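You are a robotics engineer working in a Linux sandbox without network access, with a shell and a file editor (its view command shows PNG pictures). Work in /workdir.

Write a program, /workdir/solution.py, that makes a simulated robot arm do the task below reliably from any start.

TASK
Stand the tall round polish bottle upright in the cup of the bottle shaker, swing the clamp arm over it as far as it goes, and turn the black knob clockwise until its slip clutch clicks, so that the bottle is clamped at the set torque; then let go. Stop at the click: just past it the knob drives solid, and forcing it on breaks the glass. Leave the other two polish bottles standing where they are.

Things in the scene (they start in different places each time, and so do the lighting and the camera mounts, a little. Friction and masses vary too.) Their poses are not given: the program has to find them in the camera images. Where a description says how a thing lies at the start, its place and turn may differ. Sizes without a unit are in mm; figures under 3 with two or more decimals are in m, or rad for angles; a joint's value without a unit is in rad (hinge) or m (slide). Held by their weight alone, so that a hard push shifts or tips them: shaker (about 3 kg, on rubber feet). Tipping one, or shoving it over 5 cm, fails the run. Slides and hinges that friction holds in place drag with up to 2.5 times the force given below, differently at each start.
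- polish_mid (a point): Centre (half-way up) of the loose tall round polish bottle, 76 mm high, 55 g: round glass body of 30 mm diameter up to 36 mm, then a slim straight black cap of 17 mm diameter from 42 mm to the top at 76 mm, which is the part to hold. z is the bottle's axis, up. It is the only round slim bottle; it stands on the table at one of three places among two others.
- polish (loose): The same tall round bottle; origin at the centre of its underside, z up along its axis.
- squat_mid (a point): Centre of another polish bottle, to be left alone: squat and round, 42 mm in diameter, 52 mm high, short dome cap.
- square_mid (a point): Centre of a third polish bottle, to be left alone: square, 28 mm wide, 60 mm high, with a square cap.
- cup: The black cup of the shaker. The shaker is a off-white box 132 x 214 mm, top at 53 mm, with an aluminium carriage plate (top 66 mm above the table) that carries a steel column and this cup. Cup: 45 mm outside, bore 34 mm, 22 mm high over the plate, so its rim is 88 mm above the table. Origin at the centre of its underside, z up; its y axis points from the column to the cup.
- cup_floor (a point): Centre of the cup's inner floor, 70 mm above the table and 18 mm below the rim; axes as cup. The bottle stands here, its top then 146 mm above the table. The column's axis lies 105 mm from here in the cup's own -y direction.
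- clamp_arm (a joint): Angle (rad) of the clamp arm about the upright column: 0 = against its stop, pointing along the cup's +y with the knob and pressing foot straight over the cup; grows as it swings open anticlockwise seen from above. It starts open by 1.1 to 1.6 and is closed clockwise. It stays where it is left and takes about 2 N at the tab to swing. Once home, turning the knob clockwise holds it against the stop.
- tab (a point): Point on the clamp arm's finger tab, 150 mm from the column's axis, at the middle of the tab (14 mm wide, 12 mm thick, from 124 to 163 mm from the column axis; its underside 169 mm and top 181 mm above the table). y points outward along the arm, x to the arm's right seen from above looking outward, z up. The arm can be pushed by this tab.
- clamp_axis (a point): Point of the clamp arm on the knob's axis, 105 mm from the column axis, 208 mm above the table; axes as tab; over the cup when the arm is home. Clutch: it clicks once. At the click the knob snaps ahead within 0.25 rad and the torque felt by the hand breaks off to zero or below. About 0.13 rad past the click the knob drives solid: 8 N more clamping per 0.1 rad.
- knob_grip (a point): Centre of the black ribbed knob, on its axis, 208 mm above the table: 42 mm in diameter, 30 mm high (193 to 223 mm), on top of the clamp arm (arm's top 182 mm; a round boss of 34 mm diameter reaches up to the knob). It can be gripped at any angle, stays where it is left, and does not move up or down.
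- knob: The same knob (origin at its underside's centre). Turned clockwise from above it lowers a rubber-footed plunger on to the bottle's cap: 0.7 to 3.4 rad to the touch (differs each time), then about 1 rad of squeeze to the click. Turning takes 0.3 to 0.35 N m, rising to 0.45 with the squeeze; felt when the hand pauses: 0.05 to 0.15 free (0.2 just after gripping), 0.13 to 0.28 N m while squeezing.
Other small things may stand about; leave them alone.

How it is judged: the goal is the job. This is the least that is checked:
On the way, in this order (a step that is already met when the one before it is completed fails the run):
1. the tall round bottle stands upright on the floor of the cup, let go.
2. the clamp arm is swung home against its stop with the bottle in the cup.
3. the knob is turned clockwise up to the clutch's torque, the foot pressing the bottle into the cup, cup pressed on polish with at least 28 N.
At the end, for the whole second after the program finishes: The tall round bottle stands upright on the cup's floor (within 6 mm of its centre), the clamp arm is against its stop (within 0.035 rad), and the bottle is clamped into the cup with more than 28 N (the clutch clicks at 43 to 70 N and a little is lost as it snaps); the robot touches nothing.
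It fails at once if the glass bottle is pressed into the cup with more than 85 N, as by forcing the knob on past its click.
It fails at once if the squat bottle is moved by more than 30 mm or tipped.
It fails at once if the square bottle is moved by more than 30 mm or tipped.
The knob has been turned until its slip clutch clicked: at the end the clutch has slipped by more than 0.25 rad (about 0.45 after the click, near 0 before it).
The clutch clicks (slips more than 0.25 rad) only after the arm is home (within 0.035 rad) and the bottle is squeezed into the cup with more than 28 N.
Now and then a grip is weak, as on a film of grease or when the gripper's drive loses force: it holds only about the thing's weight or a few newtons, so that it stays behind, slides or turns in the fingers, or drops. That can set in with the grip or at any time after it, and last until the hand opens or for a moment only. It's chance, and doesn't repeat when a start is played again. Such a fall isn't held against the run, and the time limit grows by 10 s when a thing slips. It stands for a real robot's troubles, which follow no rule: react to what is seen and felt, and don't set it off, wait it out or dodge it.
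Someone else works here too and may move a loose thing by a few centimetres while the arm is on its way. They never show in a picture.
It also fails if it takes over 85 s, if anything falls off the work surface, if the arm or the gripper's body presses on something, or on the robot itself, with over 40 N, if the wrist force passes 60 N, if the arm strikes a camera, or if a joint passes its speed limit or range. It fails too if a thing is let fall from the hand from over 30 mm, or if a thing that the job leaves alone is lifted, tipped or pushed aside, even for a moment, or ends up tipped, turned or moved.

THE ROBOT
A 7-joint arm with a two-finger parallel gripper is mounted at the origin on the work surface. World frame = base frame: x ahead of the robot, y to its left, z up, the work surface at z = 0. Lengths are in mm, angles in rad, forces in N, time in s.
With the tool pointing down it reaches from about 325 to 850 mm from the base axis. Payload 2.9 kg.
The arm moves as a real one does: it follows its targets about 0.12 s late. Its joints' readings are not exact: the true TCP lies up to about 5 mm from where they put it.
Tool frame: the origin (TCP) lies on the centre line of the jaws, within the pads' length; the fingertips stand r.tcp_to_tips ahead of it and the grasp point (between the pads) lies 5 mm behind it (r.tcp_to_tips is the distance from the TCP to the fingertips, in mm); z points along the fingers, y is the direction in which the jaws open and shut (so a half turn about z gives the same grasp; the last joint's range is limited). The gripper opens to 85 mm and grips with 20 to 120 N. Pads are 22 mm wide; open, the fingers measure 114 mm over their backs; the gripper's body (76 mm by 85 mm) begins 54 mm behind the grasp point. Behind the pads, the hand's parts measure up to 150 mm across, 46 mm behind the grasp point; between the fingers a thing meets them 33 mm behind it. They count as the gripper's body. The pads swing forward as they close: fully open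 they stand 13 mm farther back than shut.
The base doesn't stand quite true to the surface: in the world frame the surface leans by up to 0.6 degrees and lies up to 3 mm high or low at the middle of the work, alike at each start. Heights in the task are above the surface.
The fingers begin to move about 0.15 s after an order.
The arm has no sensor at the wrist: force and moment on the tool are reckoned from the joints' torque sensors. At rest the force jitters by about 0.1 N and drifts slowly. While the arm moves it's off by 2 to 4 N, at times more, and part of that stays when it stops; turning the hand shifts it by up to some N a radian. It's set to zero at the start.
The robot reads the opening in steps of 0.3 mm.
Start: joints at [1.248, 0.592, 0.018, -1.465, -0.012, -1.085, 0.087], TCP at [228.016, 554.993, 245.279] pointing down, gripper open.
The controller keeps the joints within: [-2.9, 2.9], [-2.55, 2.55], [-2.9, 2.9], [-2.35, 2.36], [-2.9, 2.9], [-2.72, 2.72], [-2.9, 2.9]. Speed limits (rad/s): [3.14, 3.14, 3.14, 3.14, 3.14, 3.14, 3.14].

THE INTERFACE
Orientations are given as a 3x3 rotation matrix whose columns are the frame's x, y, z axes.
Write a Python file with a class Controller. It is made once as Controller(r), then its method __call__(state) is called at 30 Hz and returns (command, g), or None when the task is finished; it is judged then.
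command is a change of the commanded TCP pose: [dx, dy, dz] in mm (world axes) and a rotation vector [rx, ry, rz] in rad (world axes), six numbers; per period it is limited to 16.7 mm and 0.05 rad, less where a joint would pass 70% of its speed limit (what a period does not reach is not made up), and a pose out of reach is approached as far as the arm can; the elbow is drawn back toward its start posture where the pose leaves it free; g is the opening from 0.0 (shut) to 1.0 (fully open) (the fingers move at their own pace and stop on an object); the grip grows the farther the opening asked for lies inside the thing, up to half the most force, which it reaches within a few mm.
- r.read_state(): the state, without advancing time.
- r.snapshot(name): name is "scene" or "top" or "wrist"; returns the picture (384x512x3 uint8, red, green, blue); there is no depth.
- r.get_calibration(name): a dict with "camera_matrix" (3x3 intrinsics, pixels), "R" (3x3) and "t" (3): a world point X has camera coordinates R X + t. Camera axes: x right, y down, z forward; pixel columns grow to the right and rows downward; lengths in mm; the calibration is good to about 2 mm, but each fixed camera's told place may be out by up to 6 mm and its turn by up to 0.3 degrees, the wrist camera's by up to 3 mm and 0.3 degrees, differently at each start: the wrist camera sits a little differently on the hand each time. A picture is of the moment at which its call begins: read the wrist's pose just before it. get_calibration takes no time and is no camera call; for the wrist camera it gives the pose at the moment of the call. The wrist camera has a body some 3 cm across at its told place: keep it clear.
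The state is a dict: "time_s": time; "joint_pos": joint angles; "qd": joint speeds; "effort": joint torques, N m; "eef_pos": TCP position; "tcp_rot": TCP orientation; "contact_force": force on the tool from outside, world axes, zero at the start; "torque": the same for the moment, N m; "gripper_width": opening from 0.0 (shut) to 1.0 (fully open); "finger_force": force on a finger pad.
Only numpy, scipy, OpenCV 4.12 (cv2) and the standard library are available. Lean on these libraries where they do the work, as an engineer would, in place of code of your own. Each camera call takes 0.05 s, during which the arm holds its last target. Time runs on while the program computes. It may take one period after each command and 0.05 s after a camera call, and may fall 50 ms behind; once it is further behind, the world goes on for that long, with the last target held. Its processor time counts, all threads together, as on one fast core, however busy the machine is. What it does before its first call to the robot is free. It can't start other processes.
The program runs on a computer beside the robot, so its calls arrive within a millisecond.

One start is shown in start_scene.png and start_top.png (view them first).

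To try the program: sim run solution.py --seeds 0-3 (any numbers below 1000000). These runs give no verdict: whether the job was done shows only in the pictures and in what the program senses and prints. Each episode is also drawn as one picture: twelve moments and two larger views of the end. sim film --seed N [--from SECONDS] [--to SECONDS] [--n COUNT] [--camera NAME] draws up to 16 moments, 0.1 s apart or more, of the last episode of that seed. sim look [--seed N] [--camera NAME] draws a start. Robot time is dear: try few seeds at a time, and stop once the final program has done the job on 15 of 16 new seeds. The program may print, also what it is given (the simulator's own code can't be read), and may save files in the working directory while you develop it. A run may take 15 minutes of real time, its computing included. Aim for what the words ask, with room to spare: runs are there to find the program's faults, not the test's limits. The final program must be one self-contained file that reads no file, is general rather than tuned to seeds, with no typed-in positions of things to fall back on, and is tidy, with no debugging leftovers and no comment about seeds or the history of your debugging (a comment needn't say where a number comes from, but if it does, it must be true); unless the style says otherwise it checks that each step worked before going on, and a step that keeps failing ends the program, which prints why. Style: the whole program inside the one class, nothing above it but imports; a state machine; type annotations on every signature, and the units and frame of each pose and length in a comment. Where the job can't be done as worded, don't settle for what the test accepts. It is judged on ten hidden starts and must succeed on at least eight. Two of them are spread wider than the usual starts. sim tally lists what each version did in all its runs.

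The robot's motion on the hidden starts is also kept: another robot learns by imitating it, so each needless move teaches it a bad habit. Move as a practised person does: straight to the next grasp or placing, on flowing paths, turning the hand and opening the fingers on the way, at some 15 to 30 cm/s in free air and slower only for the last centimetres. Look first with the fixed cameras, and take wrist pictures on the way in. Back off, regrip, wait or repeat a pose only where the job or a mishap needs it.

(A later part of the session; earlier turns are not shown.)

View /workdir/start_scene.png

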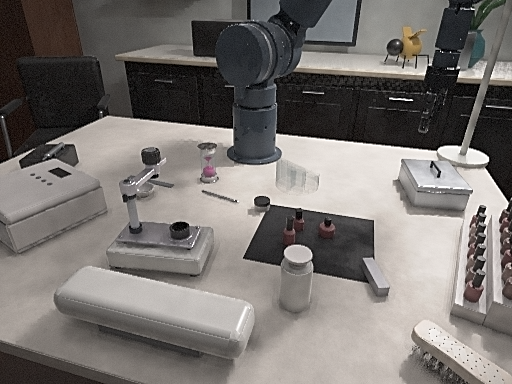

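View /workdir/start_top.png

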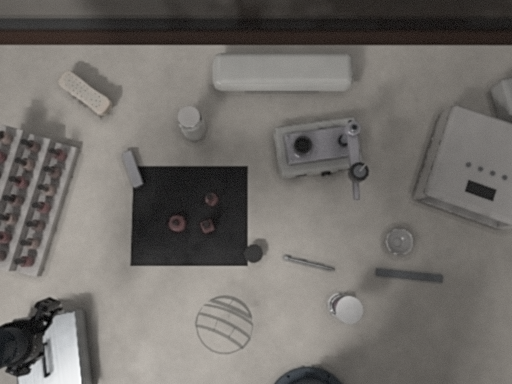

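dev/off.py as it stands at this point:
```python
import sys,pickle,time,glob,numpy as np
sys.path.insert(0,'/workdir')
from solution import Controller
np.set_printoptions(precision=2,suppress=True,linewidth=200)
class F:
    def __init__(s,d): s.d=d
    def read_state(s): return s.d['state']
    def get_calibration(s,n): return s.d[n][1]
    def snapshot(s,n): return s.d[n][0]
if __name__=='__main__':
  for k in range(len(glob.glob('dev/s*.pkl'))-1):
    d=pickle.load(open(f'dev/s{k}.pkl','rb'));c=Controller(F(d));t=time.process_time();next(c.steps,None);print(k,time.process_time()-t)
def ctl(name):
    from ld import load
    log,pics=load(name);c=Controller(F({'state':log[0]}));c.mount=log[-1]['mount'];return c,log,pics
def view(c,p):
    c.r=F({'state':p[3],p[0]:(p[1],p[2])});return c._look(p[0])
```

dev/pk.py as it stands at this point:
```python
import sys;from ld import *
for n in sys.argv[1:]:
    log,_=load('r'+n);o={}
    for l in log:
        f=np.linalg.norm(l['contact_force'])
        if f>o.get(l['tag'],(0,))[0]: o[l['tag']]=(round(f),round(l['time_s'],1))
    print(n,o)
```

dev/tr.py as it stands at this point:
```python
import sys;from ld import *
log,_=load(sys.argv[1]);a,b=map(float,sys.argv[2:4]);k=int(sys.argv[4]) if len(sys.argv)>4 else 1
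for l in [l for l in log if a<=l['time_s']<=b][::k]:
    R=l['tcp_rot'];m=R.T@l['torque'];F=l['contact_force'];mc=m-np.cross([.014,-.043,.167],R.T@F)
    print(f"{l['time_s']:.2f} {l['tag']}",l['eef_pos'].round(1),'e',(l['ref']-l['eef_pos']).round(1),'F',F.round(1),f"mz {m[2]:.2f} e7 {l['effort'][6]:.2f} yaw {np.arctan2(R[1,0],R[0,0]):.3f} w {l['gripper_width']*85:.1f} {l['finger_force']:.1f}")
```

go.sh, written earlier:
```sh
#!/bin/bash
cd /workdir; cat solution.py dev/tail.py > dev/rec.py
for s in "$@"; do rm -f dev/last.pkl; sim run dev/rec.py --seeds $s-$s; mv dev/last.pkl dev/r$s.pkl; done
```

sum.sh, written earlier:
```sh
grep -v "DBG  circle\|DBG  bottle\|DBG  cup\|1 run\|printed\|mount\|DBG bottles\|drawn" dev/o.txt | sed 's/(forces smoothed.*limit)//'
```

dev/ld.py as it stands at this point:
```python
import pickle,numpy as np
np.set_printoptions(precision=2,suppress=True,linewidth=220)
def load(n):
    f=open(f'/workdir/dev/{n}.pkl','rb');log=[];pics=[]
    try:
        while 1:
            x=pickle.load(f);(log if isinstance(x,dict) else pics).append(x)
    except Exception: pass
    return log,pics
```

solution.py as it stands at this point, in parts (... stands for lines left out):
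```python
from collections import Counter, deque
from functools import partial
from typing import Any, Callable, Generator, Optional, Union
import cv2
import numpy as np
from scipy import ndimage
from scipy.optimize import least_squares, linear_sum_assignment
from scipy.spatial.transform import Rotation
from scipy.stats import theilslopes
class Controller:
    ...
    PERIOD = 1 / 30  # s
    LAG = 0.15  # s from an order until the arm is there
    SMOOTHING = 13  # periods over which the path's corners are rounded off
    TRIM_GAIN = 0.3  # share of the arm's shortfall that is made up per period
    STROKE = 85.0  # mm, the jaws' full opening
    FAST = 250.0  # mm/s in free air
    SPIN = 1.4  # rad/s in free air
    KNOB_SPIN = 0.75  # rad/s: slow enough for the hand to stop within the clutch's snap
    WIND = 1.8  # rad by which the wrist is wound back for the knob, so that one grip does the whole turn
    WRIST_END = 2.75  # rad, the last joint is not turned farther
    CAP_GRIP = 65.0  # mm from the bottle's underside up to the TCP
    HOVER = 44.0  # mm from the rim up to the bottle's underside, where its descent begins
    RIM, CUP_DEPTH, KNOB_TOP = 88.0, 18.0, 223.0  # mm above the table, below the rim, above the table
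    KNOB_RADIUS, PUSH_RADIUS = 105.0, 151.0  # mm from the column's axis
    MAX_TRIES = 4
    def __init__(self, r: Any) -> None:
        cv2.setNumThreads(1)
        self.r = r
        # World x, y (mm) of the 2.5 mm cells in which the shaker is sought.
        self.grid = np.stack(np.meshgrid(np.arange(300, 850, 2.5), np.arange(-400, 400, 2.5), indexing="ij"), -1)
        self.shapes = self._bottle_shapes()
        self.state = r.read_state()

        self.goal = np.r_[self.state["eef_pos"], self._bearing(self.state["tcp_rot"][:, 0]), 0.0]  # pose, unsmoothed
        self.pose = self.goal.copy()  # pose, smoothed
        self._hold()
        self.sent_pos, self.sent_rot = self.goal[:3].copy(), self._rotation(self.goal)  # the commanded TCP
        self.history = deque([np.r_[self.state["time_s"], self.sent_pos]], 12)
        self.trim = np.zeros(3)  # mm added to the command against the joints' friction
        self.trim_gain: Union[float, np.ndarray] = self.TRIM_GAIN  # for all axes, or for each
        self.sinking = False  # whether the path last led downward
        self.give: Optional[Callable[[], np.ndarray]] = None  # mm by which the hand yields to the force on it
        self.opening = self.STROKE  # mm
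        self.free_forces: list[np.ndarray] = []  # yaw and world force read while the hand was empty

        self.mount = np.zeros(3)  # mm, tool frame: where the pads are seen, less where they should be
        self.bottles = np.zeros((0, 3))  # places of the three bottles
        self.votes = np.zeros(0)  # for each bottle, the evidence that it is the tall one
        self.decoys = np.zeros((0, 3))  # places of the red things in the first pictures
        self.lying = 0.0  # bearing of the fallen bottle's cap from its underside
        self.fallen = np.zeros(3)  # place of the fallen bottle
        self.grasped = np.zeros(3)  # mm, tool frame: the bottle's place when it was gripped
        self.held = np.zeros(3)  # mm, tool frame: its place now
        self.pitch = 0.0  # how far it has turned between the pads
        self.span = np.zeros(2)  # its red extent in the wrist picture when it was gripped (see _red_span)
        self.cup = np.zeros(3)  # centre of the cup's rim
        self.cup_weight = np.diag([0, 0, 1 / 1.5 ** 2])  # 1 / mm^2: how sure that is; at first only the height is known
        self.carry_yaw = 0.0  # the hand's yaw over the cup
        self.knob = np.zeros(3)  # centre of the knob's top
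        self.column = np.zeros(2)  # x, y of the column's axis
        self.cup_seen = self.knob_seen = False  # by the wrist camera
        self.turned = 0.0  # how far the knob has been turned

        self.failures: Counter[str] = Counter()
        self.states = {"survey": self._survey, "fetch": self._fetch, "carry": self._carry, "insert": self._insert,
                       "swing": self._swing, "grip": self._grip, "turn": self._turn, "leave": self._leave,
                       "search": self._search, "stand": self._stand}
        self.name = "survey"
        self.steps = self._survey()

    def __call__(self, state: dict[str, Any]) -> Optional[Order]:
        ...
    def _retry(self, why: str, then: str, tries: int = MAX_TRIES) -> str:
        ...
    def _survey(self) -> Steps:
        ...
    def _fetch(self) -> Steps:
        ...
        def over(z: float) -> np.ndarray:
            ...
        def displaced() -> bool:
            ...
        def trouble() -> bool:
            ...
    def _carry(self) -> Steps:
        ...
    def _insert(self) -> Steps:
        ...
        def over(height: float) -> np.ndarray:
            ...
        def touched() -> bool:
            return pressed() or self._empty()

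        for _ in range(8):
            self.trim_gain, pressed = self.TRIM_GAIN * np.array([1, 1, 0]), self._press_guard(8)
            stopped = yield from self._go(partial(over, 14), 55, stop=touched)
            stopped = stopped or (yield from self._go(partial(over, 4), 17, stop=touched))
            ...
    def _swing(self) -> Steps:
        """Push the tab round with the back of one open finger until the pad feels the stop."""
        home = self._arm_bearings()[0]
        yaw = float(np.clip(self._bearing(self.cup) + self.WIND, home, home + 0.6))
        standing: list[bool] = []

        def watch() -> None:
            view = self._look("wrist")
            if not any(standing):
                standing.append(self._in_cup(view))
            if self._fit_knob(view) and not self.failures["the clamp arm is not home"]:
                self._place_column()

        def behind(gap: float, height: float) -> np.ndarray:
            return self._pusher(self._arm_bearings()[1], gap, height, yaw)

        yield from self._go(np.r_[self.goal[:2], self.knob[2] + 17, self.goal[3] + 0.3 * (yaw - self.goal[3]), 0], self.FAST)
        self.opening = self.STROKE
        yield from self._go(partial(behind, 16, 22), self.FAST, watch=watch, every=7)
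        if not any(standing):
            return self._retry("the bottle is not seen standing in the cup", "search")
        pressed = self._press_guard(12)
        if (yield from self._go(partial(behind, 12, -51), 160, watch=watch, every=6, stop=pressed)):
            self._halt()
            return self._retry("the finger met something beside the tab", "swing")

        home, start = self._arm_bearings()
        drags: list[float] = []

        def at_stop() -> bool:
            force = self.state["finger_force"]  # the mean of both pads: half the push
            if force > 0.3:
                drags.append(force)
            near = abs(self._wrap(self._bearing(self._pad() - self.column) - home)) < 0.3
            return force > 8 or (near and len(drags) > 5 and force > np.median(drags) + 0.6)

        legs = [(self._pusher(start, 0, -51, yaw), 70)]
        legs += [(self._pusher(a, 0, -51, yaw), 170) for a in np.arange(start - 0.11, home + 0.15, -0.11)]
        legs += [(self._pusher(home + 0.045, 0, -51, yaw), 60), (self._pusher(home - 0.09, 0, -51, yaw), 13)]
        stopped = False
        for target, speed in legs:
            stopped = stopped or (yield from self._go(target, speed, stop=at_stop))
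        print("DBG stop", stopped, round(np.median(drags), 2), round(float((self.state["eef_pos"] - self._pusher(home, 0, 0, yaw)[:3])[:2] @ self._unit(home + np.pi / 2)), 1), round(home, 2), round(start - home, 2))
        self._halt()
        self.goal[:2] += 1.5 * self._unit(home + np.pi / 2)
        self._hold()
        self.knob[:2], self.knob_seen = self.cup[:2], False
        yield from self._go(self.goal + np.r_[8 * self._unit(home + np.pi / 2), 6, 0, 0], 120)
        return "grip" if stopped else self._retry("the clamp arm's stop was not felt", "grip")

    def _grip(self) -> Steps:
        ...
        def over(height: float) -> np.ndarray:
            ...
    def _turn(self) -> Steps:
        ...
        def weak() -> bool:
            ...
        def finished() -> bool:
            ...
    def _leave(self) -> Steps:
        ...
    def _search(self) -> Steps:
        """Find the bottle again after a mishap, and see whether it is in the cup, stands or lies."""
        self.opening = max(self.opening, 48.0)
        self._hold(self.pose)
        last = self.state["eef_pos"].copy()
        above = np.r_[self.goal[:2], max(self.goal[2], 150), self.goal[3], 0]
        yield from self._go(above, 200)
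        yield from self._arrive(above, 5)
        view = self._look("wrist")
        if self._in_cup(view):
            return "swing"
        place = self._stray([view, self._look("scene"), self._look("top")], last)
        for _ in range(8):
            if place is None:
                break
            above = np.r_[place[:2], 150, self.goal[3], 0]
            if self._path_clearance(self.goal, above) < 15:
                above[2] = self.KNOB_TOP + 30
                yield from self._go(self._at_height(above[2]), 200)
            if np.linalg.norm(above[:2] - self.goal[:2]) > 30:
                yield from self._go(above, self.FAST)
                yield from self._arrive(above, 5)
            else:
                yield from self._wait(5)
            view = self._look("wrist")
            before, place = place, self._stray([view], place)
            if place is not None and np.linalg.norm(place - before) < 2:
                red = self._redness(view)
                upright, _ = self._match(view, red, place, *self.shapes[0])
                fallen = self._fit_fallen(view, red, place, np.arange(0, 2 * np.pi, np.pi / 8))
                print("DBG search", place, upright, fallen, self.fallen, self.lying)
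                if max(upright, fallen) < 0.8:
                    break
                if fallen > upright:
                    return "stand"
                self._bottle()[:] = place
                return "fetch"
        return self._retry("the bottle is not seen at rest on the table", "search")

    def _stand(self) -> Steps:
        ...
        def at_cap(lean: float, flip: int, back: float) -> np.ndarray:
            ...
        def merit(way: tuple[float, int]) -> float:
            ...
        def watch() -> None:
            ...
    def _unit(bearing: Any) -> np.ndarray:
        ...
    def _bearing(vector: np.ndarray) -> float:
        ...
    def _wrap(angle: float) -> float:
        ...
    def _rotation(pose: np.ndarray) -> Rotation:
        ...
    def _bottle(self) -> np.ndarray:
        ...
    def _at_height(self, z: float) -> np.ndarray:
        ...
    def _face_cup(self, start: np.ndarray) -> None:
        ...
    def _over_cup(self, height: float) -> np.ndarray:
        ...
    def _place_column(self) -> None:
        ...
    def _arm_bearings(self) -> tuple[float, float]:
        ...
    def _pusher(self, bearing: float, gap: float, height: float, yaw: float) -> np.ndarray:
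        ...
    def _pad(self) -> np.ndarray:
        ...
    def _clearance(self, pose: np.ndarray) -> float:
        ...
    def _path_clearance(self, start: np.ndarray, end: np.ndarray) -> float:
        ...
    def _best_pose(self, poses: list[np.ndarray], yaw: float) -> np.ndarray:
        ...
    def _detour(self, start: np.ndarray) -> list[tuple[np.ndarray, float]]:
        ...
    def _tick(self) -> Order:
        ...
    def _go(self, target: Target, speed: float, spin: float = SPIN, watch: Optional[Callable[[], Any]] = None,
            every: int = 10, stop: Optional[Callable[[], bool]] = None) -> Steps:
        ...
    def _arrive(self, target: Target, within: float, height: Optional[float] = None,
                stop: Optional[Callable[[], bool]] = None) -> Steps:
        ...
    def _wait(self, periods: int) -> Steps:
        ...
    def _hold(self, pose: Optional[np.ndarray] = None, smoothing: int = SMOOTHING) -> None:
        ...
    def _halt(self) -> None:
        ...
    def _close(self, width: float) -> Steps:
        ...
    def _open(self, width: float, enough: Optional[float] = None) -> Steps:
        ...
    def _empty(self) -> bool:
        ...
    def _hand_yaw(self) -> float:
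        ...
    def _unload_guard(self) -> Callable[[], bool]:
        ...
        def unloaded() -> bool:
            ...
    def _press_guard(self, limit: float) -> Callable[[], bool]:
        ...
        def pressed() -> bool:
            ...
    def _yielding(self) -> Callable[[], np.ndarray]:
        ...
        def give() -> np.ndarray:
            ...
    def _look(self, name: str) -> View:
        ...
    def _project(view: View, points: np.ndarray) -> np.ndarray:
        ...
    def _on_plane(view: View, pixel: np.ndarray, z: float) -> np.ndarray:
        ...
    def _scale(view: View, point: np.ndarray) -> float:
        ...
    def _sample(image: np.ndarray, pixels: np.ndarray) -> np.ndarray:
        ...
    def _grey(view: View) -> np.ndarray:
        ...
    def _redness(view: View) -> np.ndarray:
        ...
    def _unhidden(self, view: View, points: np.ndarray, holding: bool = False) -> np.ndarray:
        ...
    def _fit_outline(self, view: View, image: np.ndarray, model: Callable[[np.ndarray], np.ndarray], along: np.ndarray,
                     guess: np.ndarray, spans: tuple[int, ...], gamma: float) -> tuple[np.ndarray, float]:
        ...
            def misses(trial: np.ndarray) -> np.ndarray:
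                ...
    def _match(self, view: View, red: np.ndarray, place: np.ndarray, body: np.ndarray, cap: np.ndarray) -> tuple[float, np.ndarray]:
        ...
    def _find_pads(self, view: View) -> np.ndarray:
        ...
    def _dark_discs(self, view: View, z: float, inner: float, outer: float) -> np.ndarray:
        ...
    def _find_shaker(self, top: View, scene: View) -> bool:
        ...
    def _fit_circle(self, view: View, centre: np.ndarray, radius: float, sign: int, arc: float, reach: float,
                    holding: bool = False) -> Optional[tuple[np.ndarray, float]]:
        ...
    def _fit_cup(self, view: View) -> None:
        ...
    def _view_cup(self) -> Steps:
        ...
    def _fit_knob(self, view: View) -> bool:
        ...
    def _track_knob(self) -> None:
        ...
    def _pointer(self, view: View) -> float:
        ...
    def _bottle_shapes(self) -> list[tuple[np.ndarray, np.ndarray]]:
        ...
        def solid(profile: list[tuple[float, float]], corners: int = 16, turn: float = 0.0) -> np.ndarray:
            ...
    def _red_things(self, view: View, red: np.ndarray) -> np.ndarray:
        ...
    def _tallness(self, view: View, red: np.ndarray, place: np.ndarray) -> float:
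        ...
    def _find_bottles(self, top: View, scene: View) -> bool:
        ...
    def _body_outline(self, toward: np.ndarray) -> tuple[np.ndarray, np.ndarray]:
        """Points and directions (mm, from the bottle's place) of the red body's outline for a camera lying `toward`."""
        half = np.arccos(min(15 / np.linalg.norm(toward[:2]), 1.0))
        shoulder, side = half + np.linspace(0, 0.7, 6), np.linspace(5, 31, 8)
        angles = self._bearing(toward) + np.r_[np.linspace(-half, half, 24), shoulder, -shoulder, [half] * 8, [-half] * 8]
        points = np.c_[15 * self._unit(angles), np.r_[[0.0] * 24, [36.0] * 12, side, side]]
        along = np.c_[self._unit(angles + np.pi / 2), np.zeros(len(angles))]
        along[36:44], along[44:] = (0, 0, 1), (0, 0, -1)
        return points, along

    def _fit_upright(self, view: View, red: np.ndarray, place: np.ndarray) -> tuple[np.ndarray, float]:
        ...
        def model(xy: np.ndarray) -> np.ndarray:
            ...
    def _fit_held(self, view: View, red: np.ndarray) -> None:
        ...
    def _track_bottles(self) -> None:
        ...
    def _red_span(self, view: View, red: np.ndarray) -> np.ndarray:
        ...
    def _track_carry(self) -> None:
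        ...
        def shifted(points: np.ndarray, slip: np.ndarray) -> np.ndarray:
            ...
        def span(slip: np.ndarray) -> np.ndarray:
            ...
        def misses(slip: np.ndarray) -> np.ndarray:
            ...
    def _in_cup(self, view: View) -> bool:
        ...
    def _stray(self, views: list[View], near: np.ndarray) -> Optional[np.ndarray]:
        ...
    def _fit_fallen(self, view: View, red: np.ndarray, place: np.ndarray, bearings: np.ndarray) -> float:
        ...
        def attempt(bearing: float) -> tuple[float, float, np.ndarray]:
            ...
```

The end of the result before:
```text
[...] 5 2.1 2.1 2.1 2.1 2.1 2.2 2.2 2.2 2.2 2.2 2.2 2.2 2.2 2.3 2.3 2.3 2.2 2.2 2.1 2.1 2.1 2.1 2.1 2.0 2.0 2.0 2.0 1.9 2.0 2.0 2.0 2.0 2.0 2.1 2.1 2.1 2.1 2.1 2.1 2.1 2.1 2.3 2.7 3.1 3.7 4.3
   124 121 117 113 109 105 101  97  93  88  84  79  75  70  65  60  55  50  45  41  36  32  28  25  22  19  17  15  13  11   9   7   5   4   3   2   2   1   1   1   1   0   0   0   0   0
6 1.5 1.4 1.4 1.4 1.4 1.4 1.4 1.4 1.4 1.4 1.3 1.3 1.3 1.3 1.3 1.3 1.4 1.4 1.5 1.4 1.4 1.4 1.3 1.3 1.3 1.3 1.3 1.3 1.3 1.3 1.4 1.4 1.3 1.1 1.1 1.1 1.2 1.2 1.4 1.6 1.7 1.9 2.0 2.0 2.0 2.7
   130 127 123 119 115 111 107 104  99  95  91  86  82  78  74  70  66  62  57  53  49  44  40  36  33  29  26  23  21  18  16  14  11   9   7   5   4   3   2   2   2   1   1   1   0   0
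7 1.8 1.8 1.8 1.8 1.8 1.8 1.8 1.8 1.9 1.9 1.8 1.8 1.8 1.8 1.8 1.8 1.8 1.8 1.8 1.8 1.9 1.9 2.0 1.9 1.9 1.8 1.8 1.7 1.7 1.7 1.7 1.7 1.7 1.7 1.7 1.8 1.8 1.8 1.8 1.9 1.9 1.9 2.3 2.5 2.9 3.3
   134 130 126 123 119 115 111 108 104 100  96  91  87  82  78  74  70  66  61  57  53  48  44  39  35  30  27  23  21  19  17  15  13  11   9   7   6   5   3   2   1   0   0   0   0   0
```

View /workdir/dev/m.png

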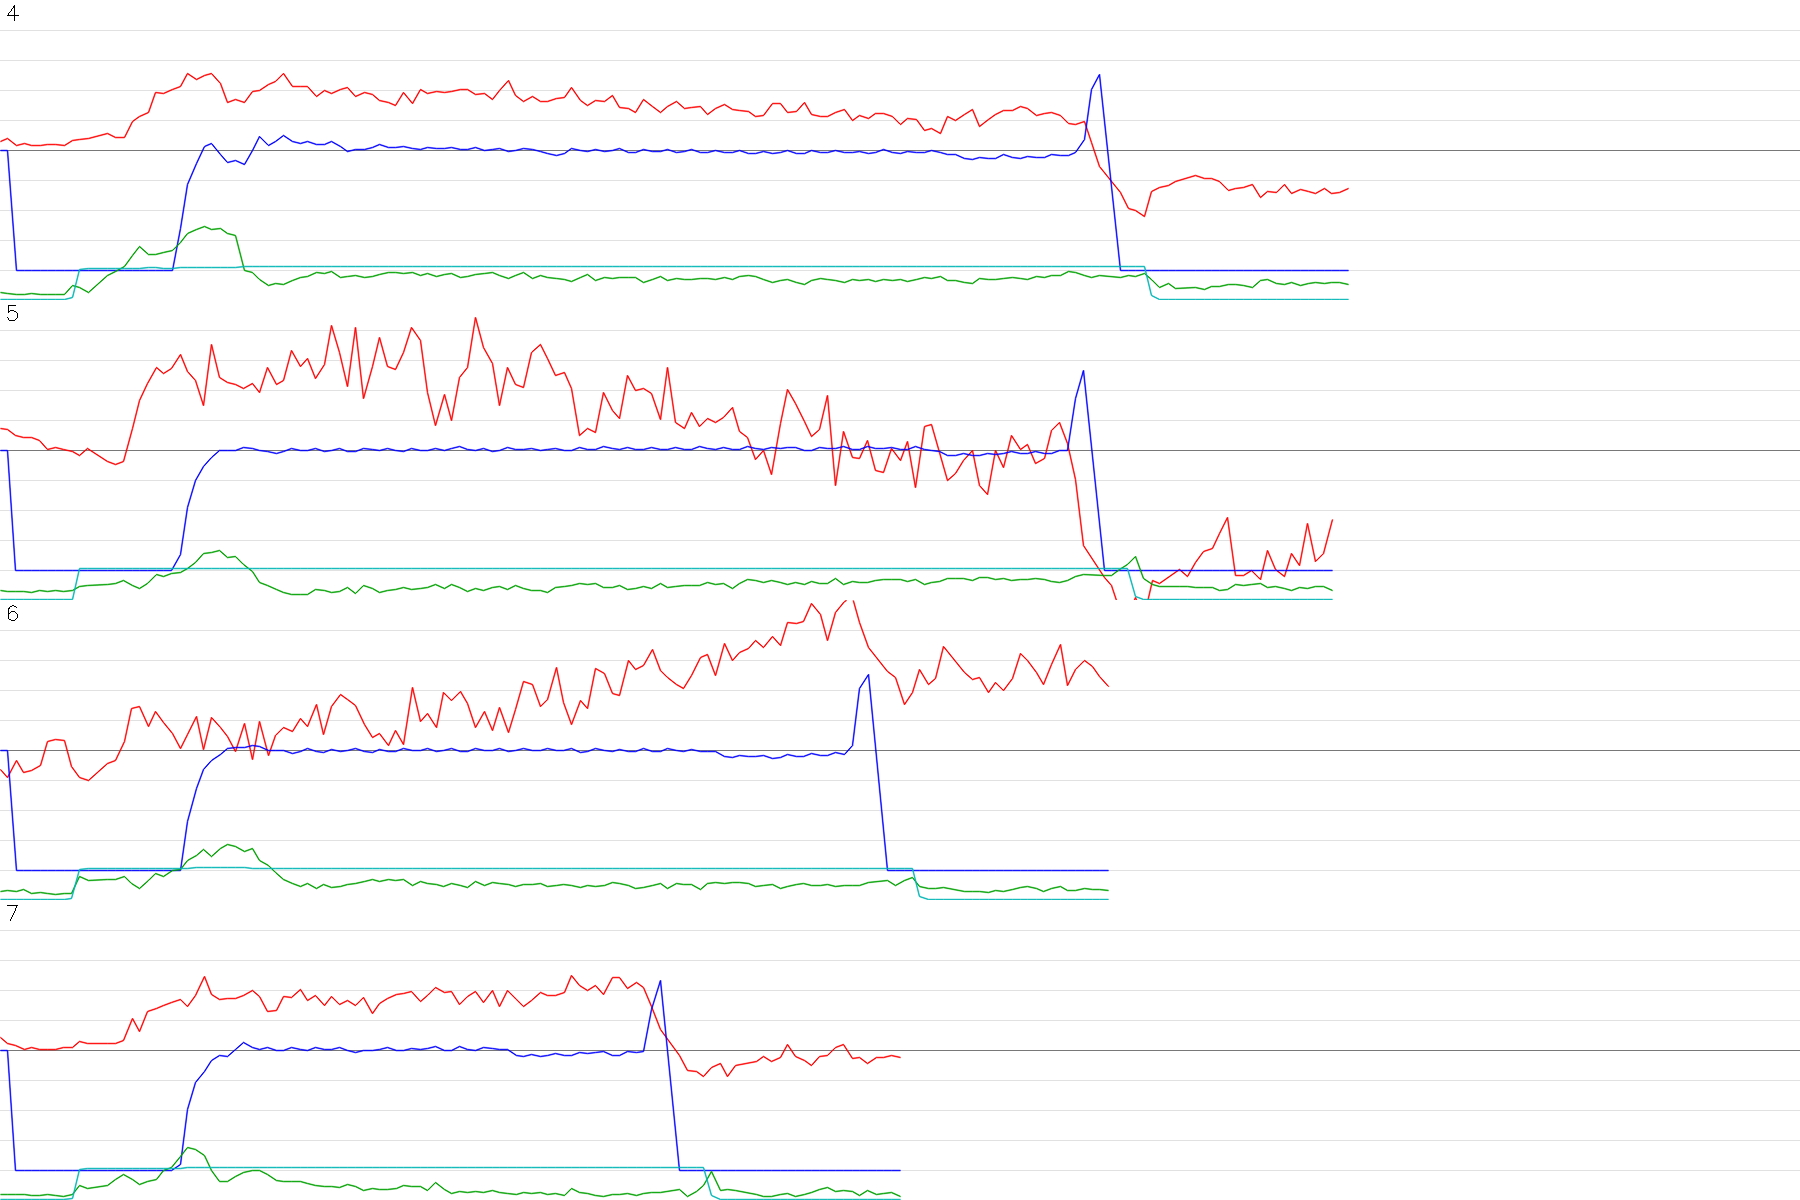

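```bash
cd /workdir && python3 - <<'E'
s=open('solution.py').read()
def rep(a,b):
    global s
    assert s.count(a)==1,(s.count(a),a);s=s.replace(a,b)
rep('''        points = np.c_[15 * self._unit(angles), np.r_[[0.0] * 24, [36.0] * 12, side, side]]''',
'''        foot = 3.5  # mm: the red fades out just above the underside
        points = np.c_[15 * self._unit(angles), np.r_[[foot] * 24, [36.0] * 12, side, side]]''')
rep('''            stopped = stopped or (yield from self._go(partial(over, 4), 17''','''            self.trim_gain = self.trim_gain / 2
            stopped = stopped or (yield from self._go(partial(over, 4), 17''')
rep('''        standing: list[bool] = []

''','''
''')
rep('''            if not any(standing):
                standing.append(self._in_cup(view))
''','''            self.placed = self.placed or self._in_cup(view)
''')
rep('        if not any(standing):\n','        if not self.placed:\n')
rep('''        self.turned = 0.0''','''        self.placed = False  # whether the bottle has been seen standing in the cup
        self.turned = 0.0''')
rep('''        if self._in_cup(view):
            return "swing"''','''        if self._in_cup(view):
            self.placed = True
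            return "swing"''')
rep('''        drags: list[float] = []
''','''        drags: deque[float] = deque(maxlen=12)
''')
rep('''- home)) < 0.3
            return force > 8 or (near and len(drags) > 5 and force > np.median(drags) + 0.6)''','''- home)) < 0.24
            return force > 6 or (near and len(drags) > 5 and force > np.median(drags) + 0.8)''')
open('solution.py','w').write(s)
E
python3 - <<'E'
import sys;sys.path.insert(0,'/workdir/dev')
from off import *
for n,cup,home in (('4',[612.7,98.8],1.3),('6',[582.9,71],1.48),('8',[591.2,95.6],1.72)):
    c,log,p=ctl('r'+n);L=[l for l in log if l['tag']=='swing'][:400];L=[l for l in L if l['finger_force']>.3 and l['gripper_width']>.9];c.state=L[-1]
    print(n,c._bearing(c._pad()-(cup-105*c._unit(home)))-home)
E
```

```text
4 0.12635924644309005
6 0.12499019487329943
8 0.27327631740445324
```

```bash
cd /workdir && sed -i 's/- home)) < 0.24/- home)) < 0.22/' solution.py && dev/go.sh 8 9 10 11 > dev/o.txt; sh dev/sum.sh | grep -v "DBG  held"; python3 dev/pk.py 8 9 10 11
```

```text
seed 8: ran (24.5 s, 0.2 s of it while the program computed)
  peaks : {'wrist_N': 21.67, 'joint_speed': 0.36}; upsets: ['polish was moved 16 mm at 1.9 s']
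    DBG shaker [587.5  92.5  88. ] [502.5 -25.  223. ] 1.7404178 (1.753042186089684, 3.2776202458923924)
    2.4 s: the bottle was not where expected; trying again
    DBG floor [  0.2   0.1 -20.8] [591.2  95.4  88.8] [-1.2  1.5 16. ] [0. 0.]
    DBG  in cup 0.83 [ 0. -0. -0.]
    DBG stop True 2.43 3.6 1.72 1.57
    DBG home 0.02
    DBG turned 3.15 True snap 0.191 ahead 0.125 q7 1.11
    done: the clutch clicked after 3.2 rad
seed 9: ran (20.96 s, 0.19 s of it while the program computed)
  peaks : {'wrist_N': 17.86, 'joint_speed': 0.5}; upsets: ['polish was moved 22 mm at 2.1 s']
    DBG shaker [560.  85.  88.] [470.  -22.5 223. ] 1.5221887 (1.7135603454333774, 3.1755822072410087)
    DBG floor [  0.3   0.1 -18.5] [555.   84.4  88.8] [-4.7  0.4  8.3] [0. 0.]
    DBG  in cup 0.89 [-0.8 -0.6  0. ]
    DBG stop True 1.47 4.5 1.72 1.48
    DBG home 0.021
    DBG turned 1.76 True snap 0.202 ahead 0.180 q7 -0.30
    done: the clutch clicked after 1.8 rad
seed 10: ran (14.15 s, 0.12 s of it while the program computed)
  peaks : {'wrist_N': 11.37, 'joint_speed': 0.29}
    DBG shaker [602.5 -65.   88. ] [ 485.  -122.5  223. ] 1.3283225 (1.3534178392629084, 2.6983764314632737)
    DBG floor [-0.  -0.4 -7.6] [607.2 -63.3  88.2] [-3.3 -1.5  7.6] [0. 0.]
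    DBG  in cup 0.65 [-6.4 -5.3 -0. ]
    DBG  in cup 0.66 [-2.  -2.5 -0. ]
    DBG  in cup 0.71 [ 1.8 -1.4 -0. ]
    DBG  in cup 0.74 [ 1.9 -0.2 -0. ]
    9.7 s: the bottle is not seen standing in the cup; trying again
    DBG  in cup 0.73 [ 1.  0. -0.]
    DBG search [611.42095853 -90.14656817   0.        ] 0.5833685994148254 0.8225352168083191 [ 601.24574161 -105.30273693   15.        ] 1.0430972450961724
    12.8 s: the fallen bottle lies too close to other things; giving up
seed 11: ran (20.69 s, 0.11 s of it while the program computed)
  peaks : {'wrist_N': 15.54, 'joint_speed': 0.28}
    DBG shaker [637.5 -77.5  88. ] [ 525. -115.  223.] 1.976259 (1.2924863398133954, 2.492607422569682)
    DBG floor [  0.1  -0.3 -10.7] [648.1 -80.6  89. ] [ 0.3 -0.6  5.8] [0. 0.]
    DBG  in cup 0.9 [-3.4 -0.2  0. ]
    DBG stop True 1.82 5.0 1.24 1.23
    DBG home 0.019
    DBG turned 1.72 True snap 0.181 ahead 0.186 q7 -0.27
    done: the clutch clicked after 1.7 rad
8 {'fetch': (5, 1.6), 'carry': (17, 4.6), 'insert': (20, 9.2), 'swing': (10, 14.3), 'grip': (9, 14.4), 'turn': (25, 18.4), 'leave': (8, 23.0), 'end': (7, 23.1)}
9 {'fetch': (5, 2.4), 'carry': (14, 4.1), 'insert': (19, 8.5), 'swing': (10, 13.3), 'grip': (12, 13.4), 'turn': (15, 16.6), 'leave': (5, 19.4), 'end': (2, 19.6)}
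10 {'fetch': (5, 1.9), 'carry': (5, 4.8), 'insert': (14, 8.0), 'swing': (4, 8.5), 'search': (4, 11.0), 'end': (2, 12.8)}
11 {'fetch': (4, 2.3), 'carry': (4, 4.8), 'insert': (14, 8.2), 'swing': (12, 12.6), 'grip': (11, 12.7), 'turn': (17, 16.7), 'leave': (3, 19.1), 'end': (1, 19.3)}
```

```bash
cd /workdir && grep -n "seed\|held\|floor\|picture" dev/o.txt | cut -c1-150; python3 dev/tr.py r10 6.3 8.5 2 | cut -c1-130;  python3 dev/tr.py r11 7 8.7 2 | cut -c1-130; cat dev/pm.py; python3 dev/pm.py r10 8 30
```

View /workdir/dev/m.png

```text
1:seed 8: ran (24.5 s, 0.2 s of it while the program computed)
23:    DBG  held [0.75 0.5 ] 1.1 0.002 [-3.3 -0.  65.1]
27:    DBG  held [ 0.75 -0.25] 1.9 -0.014 [-3.3 -0.  65.1]
29:    DBG  held [ 1. -1.] 3.3 -0.033 [-3.3 -0.  65.1]
31:    DBG floor [  0.2   0.1 -20.8] [591.2  95.4  88.8] [-1.2  1.5 16. ] [0. 0.]
46:seed 8 drawn, picture: /workdir/pics/film_28_8.png
48:seed 9: ran (20.96 s, 0.19 s of it while the program computed)
68:    DBG  held [0.5 1. ] 0.3 0.016 [ 1.2 -0.  63. ]
72:    DBG  held [1.25 0.25] 2.5 -0.009 [ 1.2 -0.  63. ]
74:    DBG  held [1.5  0.25] 3.1 -0.012 [ 1.2 -0.  63. ]
76:    DBG floor [  0.3   0.1 -18.5] [555.   84.4  88.8] [-4.7  0.4  8.3] [0. 0.]
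91:seed 9 drawn, picture: /workdir/pics/film_29_9.png
93:seed 10: ran (14.15 s, 0.12 s of it while the program computed)
113:    DBG  held [ 3.25 -0.75] 9.0 -0.055 [-1.6 -0.  64.8]
115:    DBG floor [-0.  -0.4 -7.6] [607.2 -63.3  88.2] [-3.3 -1.5  7.6] [0. 0.]
126:seed 10 drawn, picture: /workdir/pics/film_30_10.png
128:seed 11: ran (20.69 s, 0.11 s of it while the program computed)
149:    DBG  held [ 4.5 -0.5] 12.4 -0.064 [ 1.1  0.  64.5]
151:    DBG floor [  0.1  -0.3 -10.7] [648.1 -80.6  89. ] [ 0.3 -0.6  5.8] [0. 0.]
166:seed 11 drawn, picture: /workdir/pics/film_31_11.png
6.32 insert [604.7 -66.3 190.5] e [ 1.4  1.7 -7.9] F [-2.7  0.1 -1.3] mz 0.02 e7 -0.86 yaw 0.838 w 15.1 58.5
6.38 insert [610.2 -68.5 189.4] e [ -4.1   3.8 -10. ] F [-0.7  1.6  0.9] mz 0.34 e7 -1.15 yaw 0.836 w 15.1 58.5
6.45 insert [610.9 -68.4 185.8] e [-4.9  3.7 -9. ] F [0.  0.6 0.2] mz 0.11 e7 -0.90 yaw 0.835 w 15.1 58.5
6.52 insert [609.2 -67.5 182.4] e [-3.2  2.8 -7.4] F [-0.7  0.4  0.3] mz 0.00 e7 -0.81 yaw 0.836 w 15.1 58.5
6.58 insert [608.7 -66.4 179.8] e [-2.7  1.7 -6.2] F [0.2 0.4 1.1] mz -0.04 e7 -0.78 yaw 0.837 w 15.1 58.5
6.65 insert [608.  -65.9 176.9] e [-2.   1.2 -4.4] F [-0.7 -0.7  0.1] mz 0.13 e7 -0.77 yaw 0.837 w 15.1 58.5
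6.72 insert [607.5 -65.5 174.8] e [-1.4  0.8 -3.4] F [ 0.1 -0.1  0.3] mz -0.04 e7 -0.37 yaw 0.837 w 15.1 58.5
6.78 insert [607.1 -64.9 173.1] e [-1.1  0.2 -2.9] F [-1.7 -0.1  0.6] mz 0.30 e7 -0.37 yaw 0.838 w 15.1 58.5
6.85 insert [606.9 -64.4 171.7] e [-0.9 -0.3 -2.7] F [-0.4  0.1  0. ] mz 0.05 e7 0.22 yaw 0.838 w 15.1 58.5
6.92 insert [606.7 -64.7 170.6] e [-0.7 -0.  -2.6] F [0.3 0.5 0.3] mz -0.04 e7 0.70 yaw 0.838 w 15.1 58.5
6.98 insert [606.5 -65.  169.4] e [-0.4  0.3 -2.5] F [-0.4  0.4 -0.4] mz 0.06 e7 0.96 yaw 0.837 w 15.1 58.5
7.05 insert [606.3 -65.  168.2] e [-0.3  0.3 -2.4] F [-0.6  0.3 -0. ] mz 0.10 e7 0.75 yaw 0.835 w 15.1 58.5
7.12 insert [606.1 -64.8 166.9] e [-0.1  0.1 -2.2] F [-0.3 -0.7  0. ] mz 0.05 e7 0.76 yaw 0.834 w 15.1 58.5
7.18 insert [606.1 -64.5 165.7] e [-0.1 -0.2 -2.2] F [ 0.7  0.5 -0.3] mz -0.13 e7 0.95 yaw 0.834 w 15.1 58.5
7.25 insert [606.1 -64.3 164.6] e [-0.  -0.4 -2.1] F [0.  0.3 0.9] mz -0.02 e7 0.84 yaw 0.833 w 15.1 58.5
7.32 insert [606.  -64.5 163.5] e [-0.  -0.2 -2.2] F [-0.1  0.6  1.4] mz -0.00 e7 0.83 yaw 0.834 w 15.1 58.5
7.38 insert [606.1 -65.1 162.5] e [-0.1  0.4 -2.3] F [-1.   1.3  1.4] mz 0.15 e7 0.65 yaw 0.835 w 15.1 58.5
7.45 insert [606.1 -65.3 161.4] e [-0.1  0.6 -2.3] F [-0.9  1.7  1.5] mz 0.10 e7 0.71 yaw 0.835 w 15.1 58.5
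7.52 insert [606.  -65.3 160.2] e [-0.   0.6 -2.3] F [-1.4 -0.2  1.5] mz 0.25 e7 0.57 yaw 0.835 w 15.1 58.5
7.58 insert [606.  -65.3 159.1] e [-0.   0.6 -2.3] F [-1.9 -0.   0.3] mz 0.34 e7 0.46 yaw 0.835 w 15.1 58.5
7.65 insert [606.  -65.2 158. ] e [-0.   0.5 -2.3] F [-1.7  0.4  0.4] mz 0.30 e7 0.53 yaw 0.835 w 15.1 58.5
7.72 insert [606.1 -65.1 156.8] e [-0.   0.4 -2.3] F [-0.1 -0.4  0.5] mz 0.02 e7 0.80 yaw 0.835 w 15.1 58.5
7.78 insert [606.1 -65.1 155.7] e [-0.   0.3 -2.3] F [0.4 0.2 0. ] mz -0.07 e7 0.89 yaw 0.836 w 15.1 58.5
7.85 insert [606.  -65.  154.6] e [-0.   0.3 -2.3] F [-0.4  0.3  0.1] mz 0.04 e7 0.80 yaw 0.836 w 15.1 58.5
7.92 insert [606.  -65.3 154.1] e [-0.   0.1  0.1] F [-3.8  0.6  9.9] mz 0.21 e7 0.62 yaw 0.836 w 15.1 59.5
7.98 insert [606.  -65.4 153.9] e [-0.   0.3  0.3] F [-4.3  0.9 12.9] mz 0.17 e7 0.66 yaw 0.836 w 15.1 59.8
8.05 insert [606.1 -65.4 153.8] e [-0.1  0.3  0.4] F [-3.3  0.8  7.6] mz 0.19 e7 0.63 yaw 0.835 w 16.3 11.0
8.12 insert [606.  -65.  152.9] e [ 0.  -0.2  1.4] F [-1.3  1.   0.2] mz 0.20 e7 0.62 yaw 0.835 w 25.9 0.0
8.18 swing [606.  -64.8 153. ] e [ 0.  -0.3  1.5] F [-0.1  1.   2. ] mz 0.03 e7 0.80 yaw 0.836 w 35.7 0.0
8.25 swing [605.8 -64.9 152.9] e [ 0.2 -0.2  3.9] F [-0.9  1.1  1.5] mz 0.10 e7 0.70 yaw 0.836 w 45.6 0.0
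8.32 swing [605.7 -65.2 152.6] e [ 0.3  0.  10.2] F [0.4 1.1 2.1] mz -0.15 e7 0.42 yaw 0.837 w 48.0 0.0
8.38 swing [606.3 -65.5 152.9] e [-0.3  0.4 20.5] F [0.9 0.3 0.8] mz -0.01 e7 -0.93 yaw 0.841 w 48.0 0.0
8.45 swing [602.2 -65.1 154.2] e [ 3.8  0.  33.7] F [-0.1  1.3 -3.6] mz -0.05 e7 -0.84 yaw 0.860 w 48.0 0.0
7.01 insert [647.8 -81.3 176.8] e [-1.2 -1.  -4.4] F [-0.8 -0.1  1.7] mz -0.02 e7 0.34 yaw 0.841 w 15.1 58.5
7.08 insert [647.6 -81.9 175.6] e [-1.  -0.4 -4.3] F [-0.3  0.2  1.8] mz -0.03 e7 0.57 yaw 0.840 w 15.1 58.5
7.14 insert [646.9 -82.2 173.4] e [-0.3 -0.1 -3.1] F [-0.5 -0.8  1.5] mz -0.00 e7 0.75 yaw 0.839 w 15.1 58.5
7.21 insert [646.3 -82.2 171.3] e [ 0.3 -0.1 -2.2] F [-1.4 -0.4  1.1] mz -0.06 e7 0.98 yaw 0.838 w 15.1 58.5
7.28 insert [646.1 -82.  169.7] e [ 0.5 -0.3 -1.6] F [-0.2 -0.   1.4] mz -0.00 e7 0.84 yaw 0.837 w 15.1 58.5
7.34 insert [646.1 -81.8 168.3] e [ 0.5 -0.5 -1.3] F [ 0.6 -0.1  1.3] mz 0.05 e7 0.76 yaw 0.837 w 15.1 58.5
7.41 insert [646.3 -82.4 167.3] e [ 0.3  0.  -1.4] F [-0.2 -1.2  2.2] mz 0.02 e7 0.78 yaw 0.838 w 15.1 58.5
7.47 insert [646.4 -82.8 166.2] e [ 0.2  0.5 -1.5] F [ 0.  -1.1  1.9] mz 0.03 e7 0.80 yaw 0.838 w 15.1 58.5
7.54 insert [646.5 -83.  165.1] e [ 0.1  0.7 -1.5] F [-0.2 -1.   1.8] mz 0.01 e7 0.79 yaw 0.838 w 15.1 58.5
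7.61 insert [646.5 -83.  163.9] e [ 0.1  0.6 -1.5] F [-0.  -1.7  0.9] mz 0.04 e7 0.77 yaw 0.838 w 15.1 58.5
7.67 insert [646.5 -82.9 162.8] e [ 0.1  0.6 -1.5] F [-0.3 -0.3  1.5] mz 0.00 e7 0.82 yaw 0.838 w 15.1 58.5
7.74 insert [646.5 -82.8 161.7] e [ 0.1  0.5 -1.5] F [-0.4 -0.8  1.3] mz 0.00 e7 0.81 yaw 0.838 w 15.1 58.5
7.81 insert [646.6 -82.7 160.6] e [ 0.1  0.4 -1.5] F [ 0.7 -1.9  0.1] mz 0.07 e7 0.76 yaw 0.839 w 15.1 58.5
7.88 insert [646.6 -82.7 159.4] e [ 0.   0.3 -1.5] F [ 0.2 -0.   0.3] mz 0.02 e7 0.80 yaw 0.839 w 15.1 58.5
7.94 insert [646.6 -82.6 158.3] e [ 0.   0.3 -1.5] F [-0.8 -0.4  1.3] mz -0.03 e7 0.81 yaw 0.839 w 15.1 58.5
8.01 insert [646.6 -82.6 157.2] e [ 0.   0.3 -1.5] F [-1.1 -1.   0.9] mz -0.03 e7 0.86 yaw 0.839 w 15.1 58.5
8.07 insert [646.6 -82.5 156. ] e [ 0.   0.2 -1.5] F [-0.4 -0.4  1.4] mz -0.01 e7 0.82 yaw 0.839 w 15.1 58.5
8.14 insert [646.7 -82.6 155.1] e [0. 0. 0.] F [-0.5 -0.7  7.5] mz 0.07 e7 0.74 yaw 0.839 w 15.1 59.0
8.21 insert [646.8 -82.6 154.9] e [-0.1  0.   0.3] F [-1.9 -0.  13.1] mz 0.08 e7 0.73 yaw 0.839 w 15.1 59.7
8.28 insert [646.8 -82.6 154.8] e [-0.1  0.1  0.3] F [-2.3 -0.2 13.6] mz 0.08 e7 0.73 yaw 0.839 w 15.1 59.8
8.34 insert [646.9 -82.6 154.3] e [-0.2  0.1  0.9] F [-0.2 -1.   2. ] mz 0.02 e7 0.81 yaw 0.839 w 20.9 0.0
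8.41 swing [646.2 -82.4 153.4] e [ 0.5 -0.1  1.8] F [-0.9 -1.   1.3] mz -0.01 e7 0.85 yaw 0.839 w 30.8 0.0
8.47 swing [646.2 -82.5 153.7] e [ 0.5 -0.1  2.5] F [-1.  -0.7  1.3] mz -0.02 e7 0.85 yaw 0.839 w 40.7 0.0
8.54 swing [646.1 -82.6 153.4] e [ 0.6 -0.   6.8] F [-1.4 -0.5  0.4] mz -0.05 e7 0.74 yaw 0.839 w 47.7 0.0
8.61 swing [646.4 -82.7 153.4] e [ 0.3  0.1 15.1] F [-1.5 -0.2  0.9] mz -0.07 e7 -0.39 yaw 0.841 w 48.0 0.0
8.68 swing [645.5 -82.7 153.6] e [ 1.2  0.1 27.6] F [ 0.1 -0.8 -0.1] mz -0.06 e7 -0.82 yaw 0.852 w 48.0 0.0
import pickle,cv2,sys,numpy as np
from ld import load;log,pics=load(sys.argv[1]);pics=pics[int(sys.argv[2]):int(sys.argv[3])] if len(sys.argv)>2 else pics
L=[cv2.putText(np.ascontiguousarray(p[1][...,::-1]),f'{i} {p[3]["time_s"]:.1f}',(5,20),0,.6,(0,255,255)) for i,p in enumerate(pics)]
L+= [L[0]*0]*(-len(L)%4)
cv2.imwrite('dev/m.png',np.vstack([np.hstack(L[i:i+4]) for i in range(0,len(L),4)]))
```

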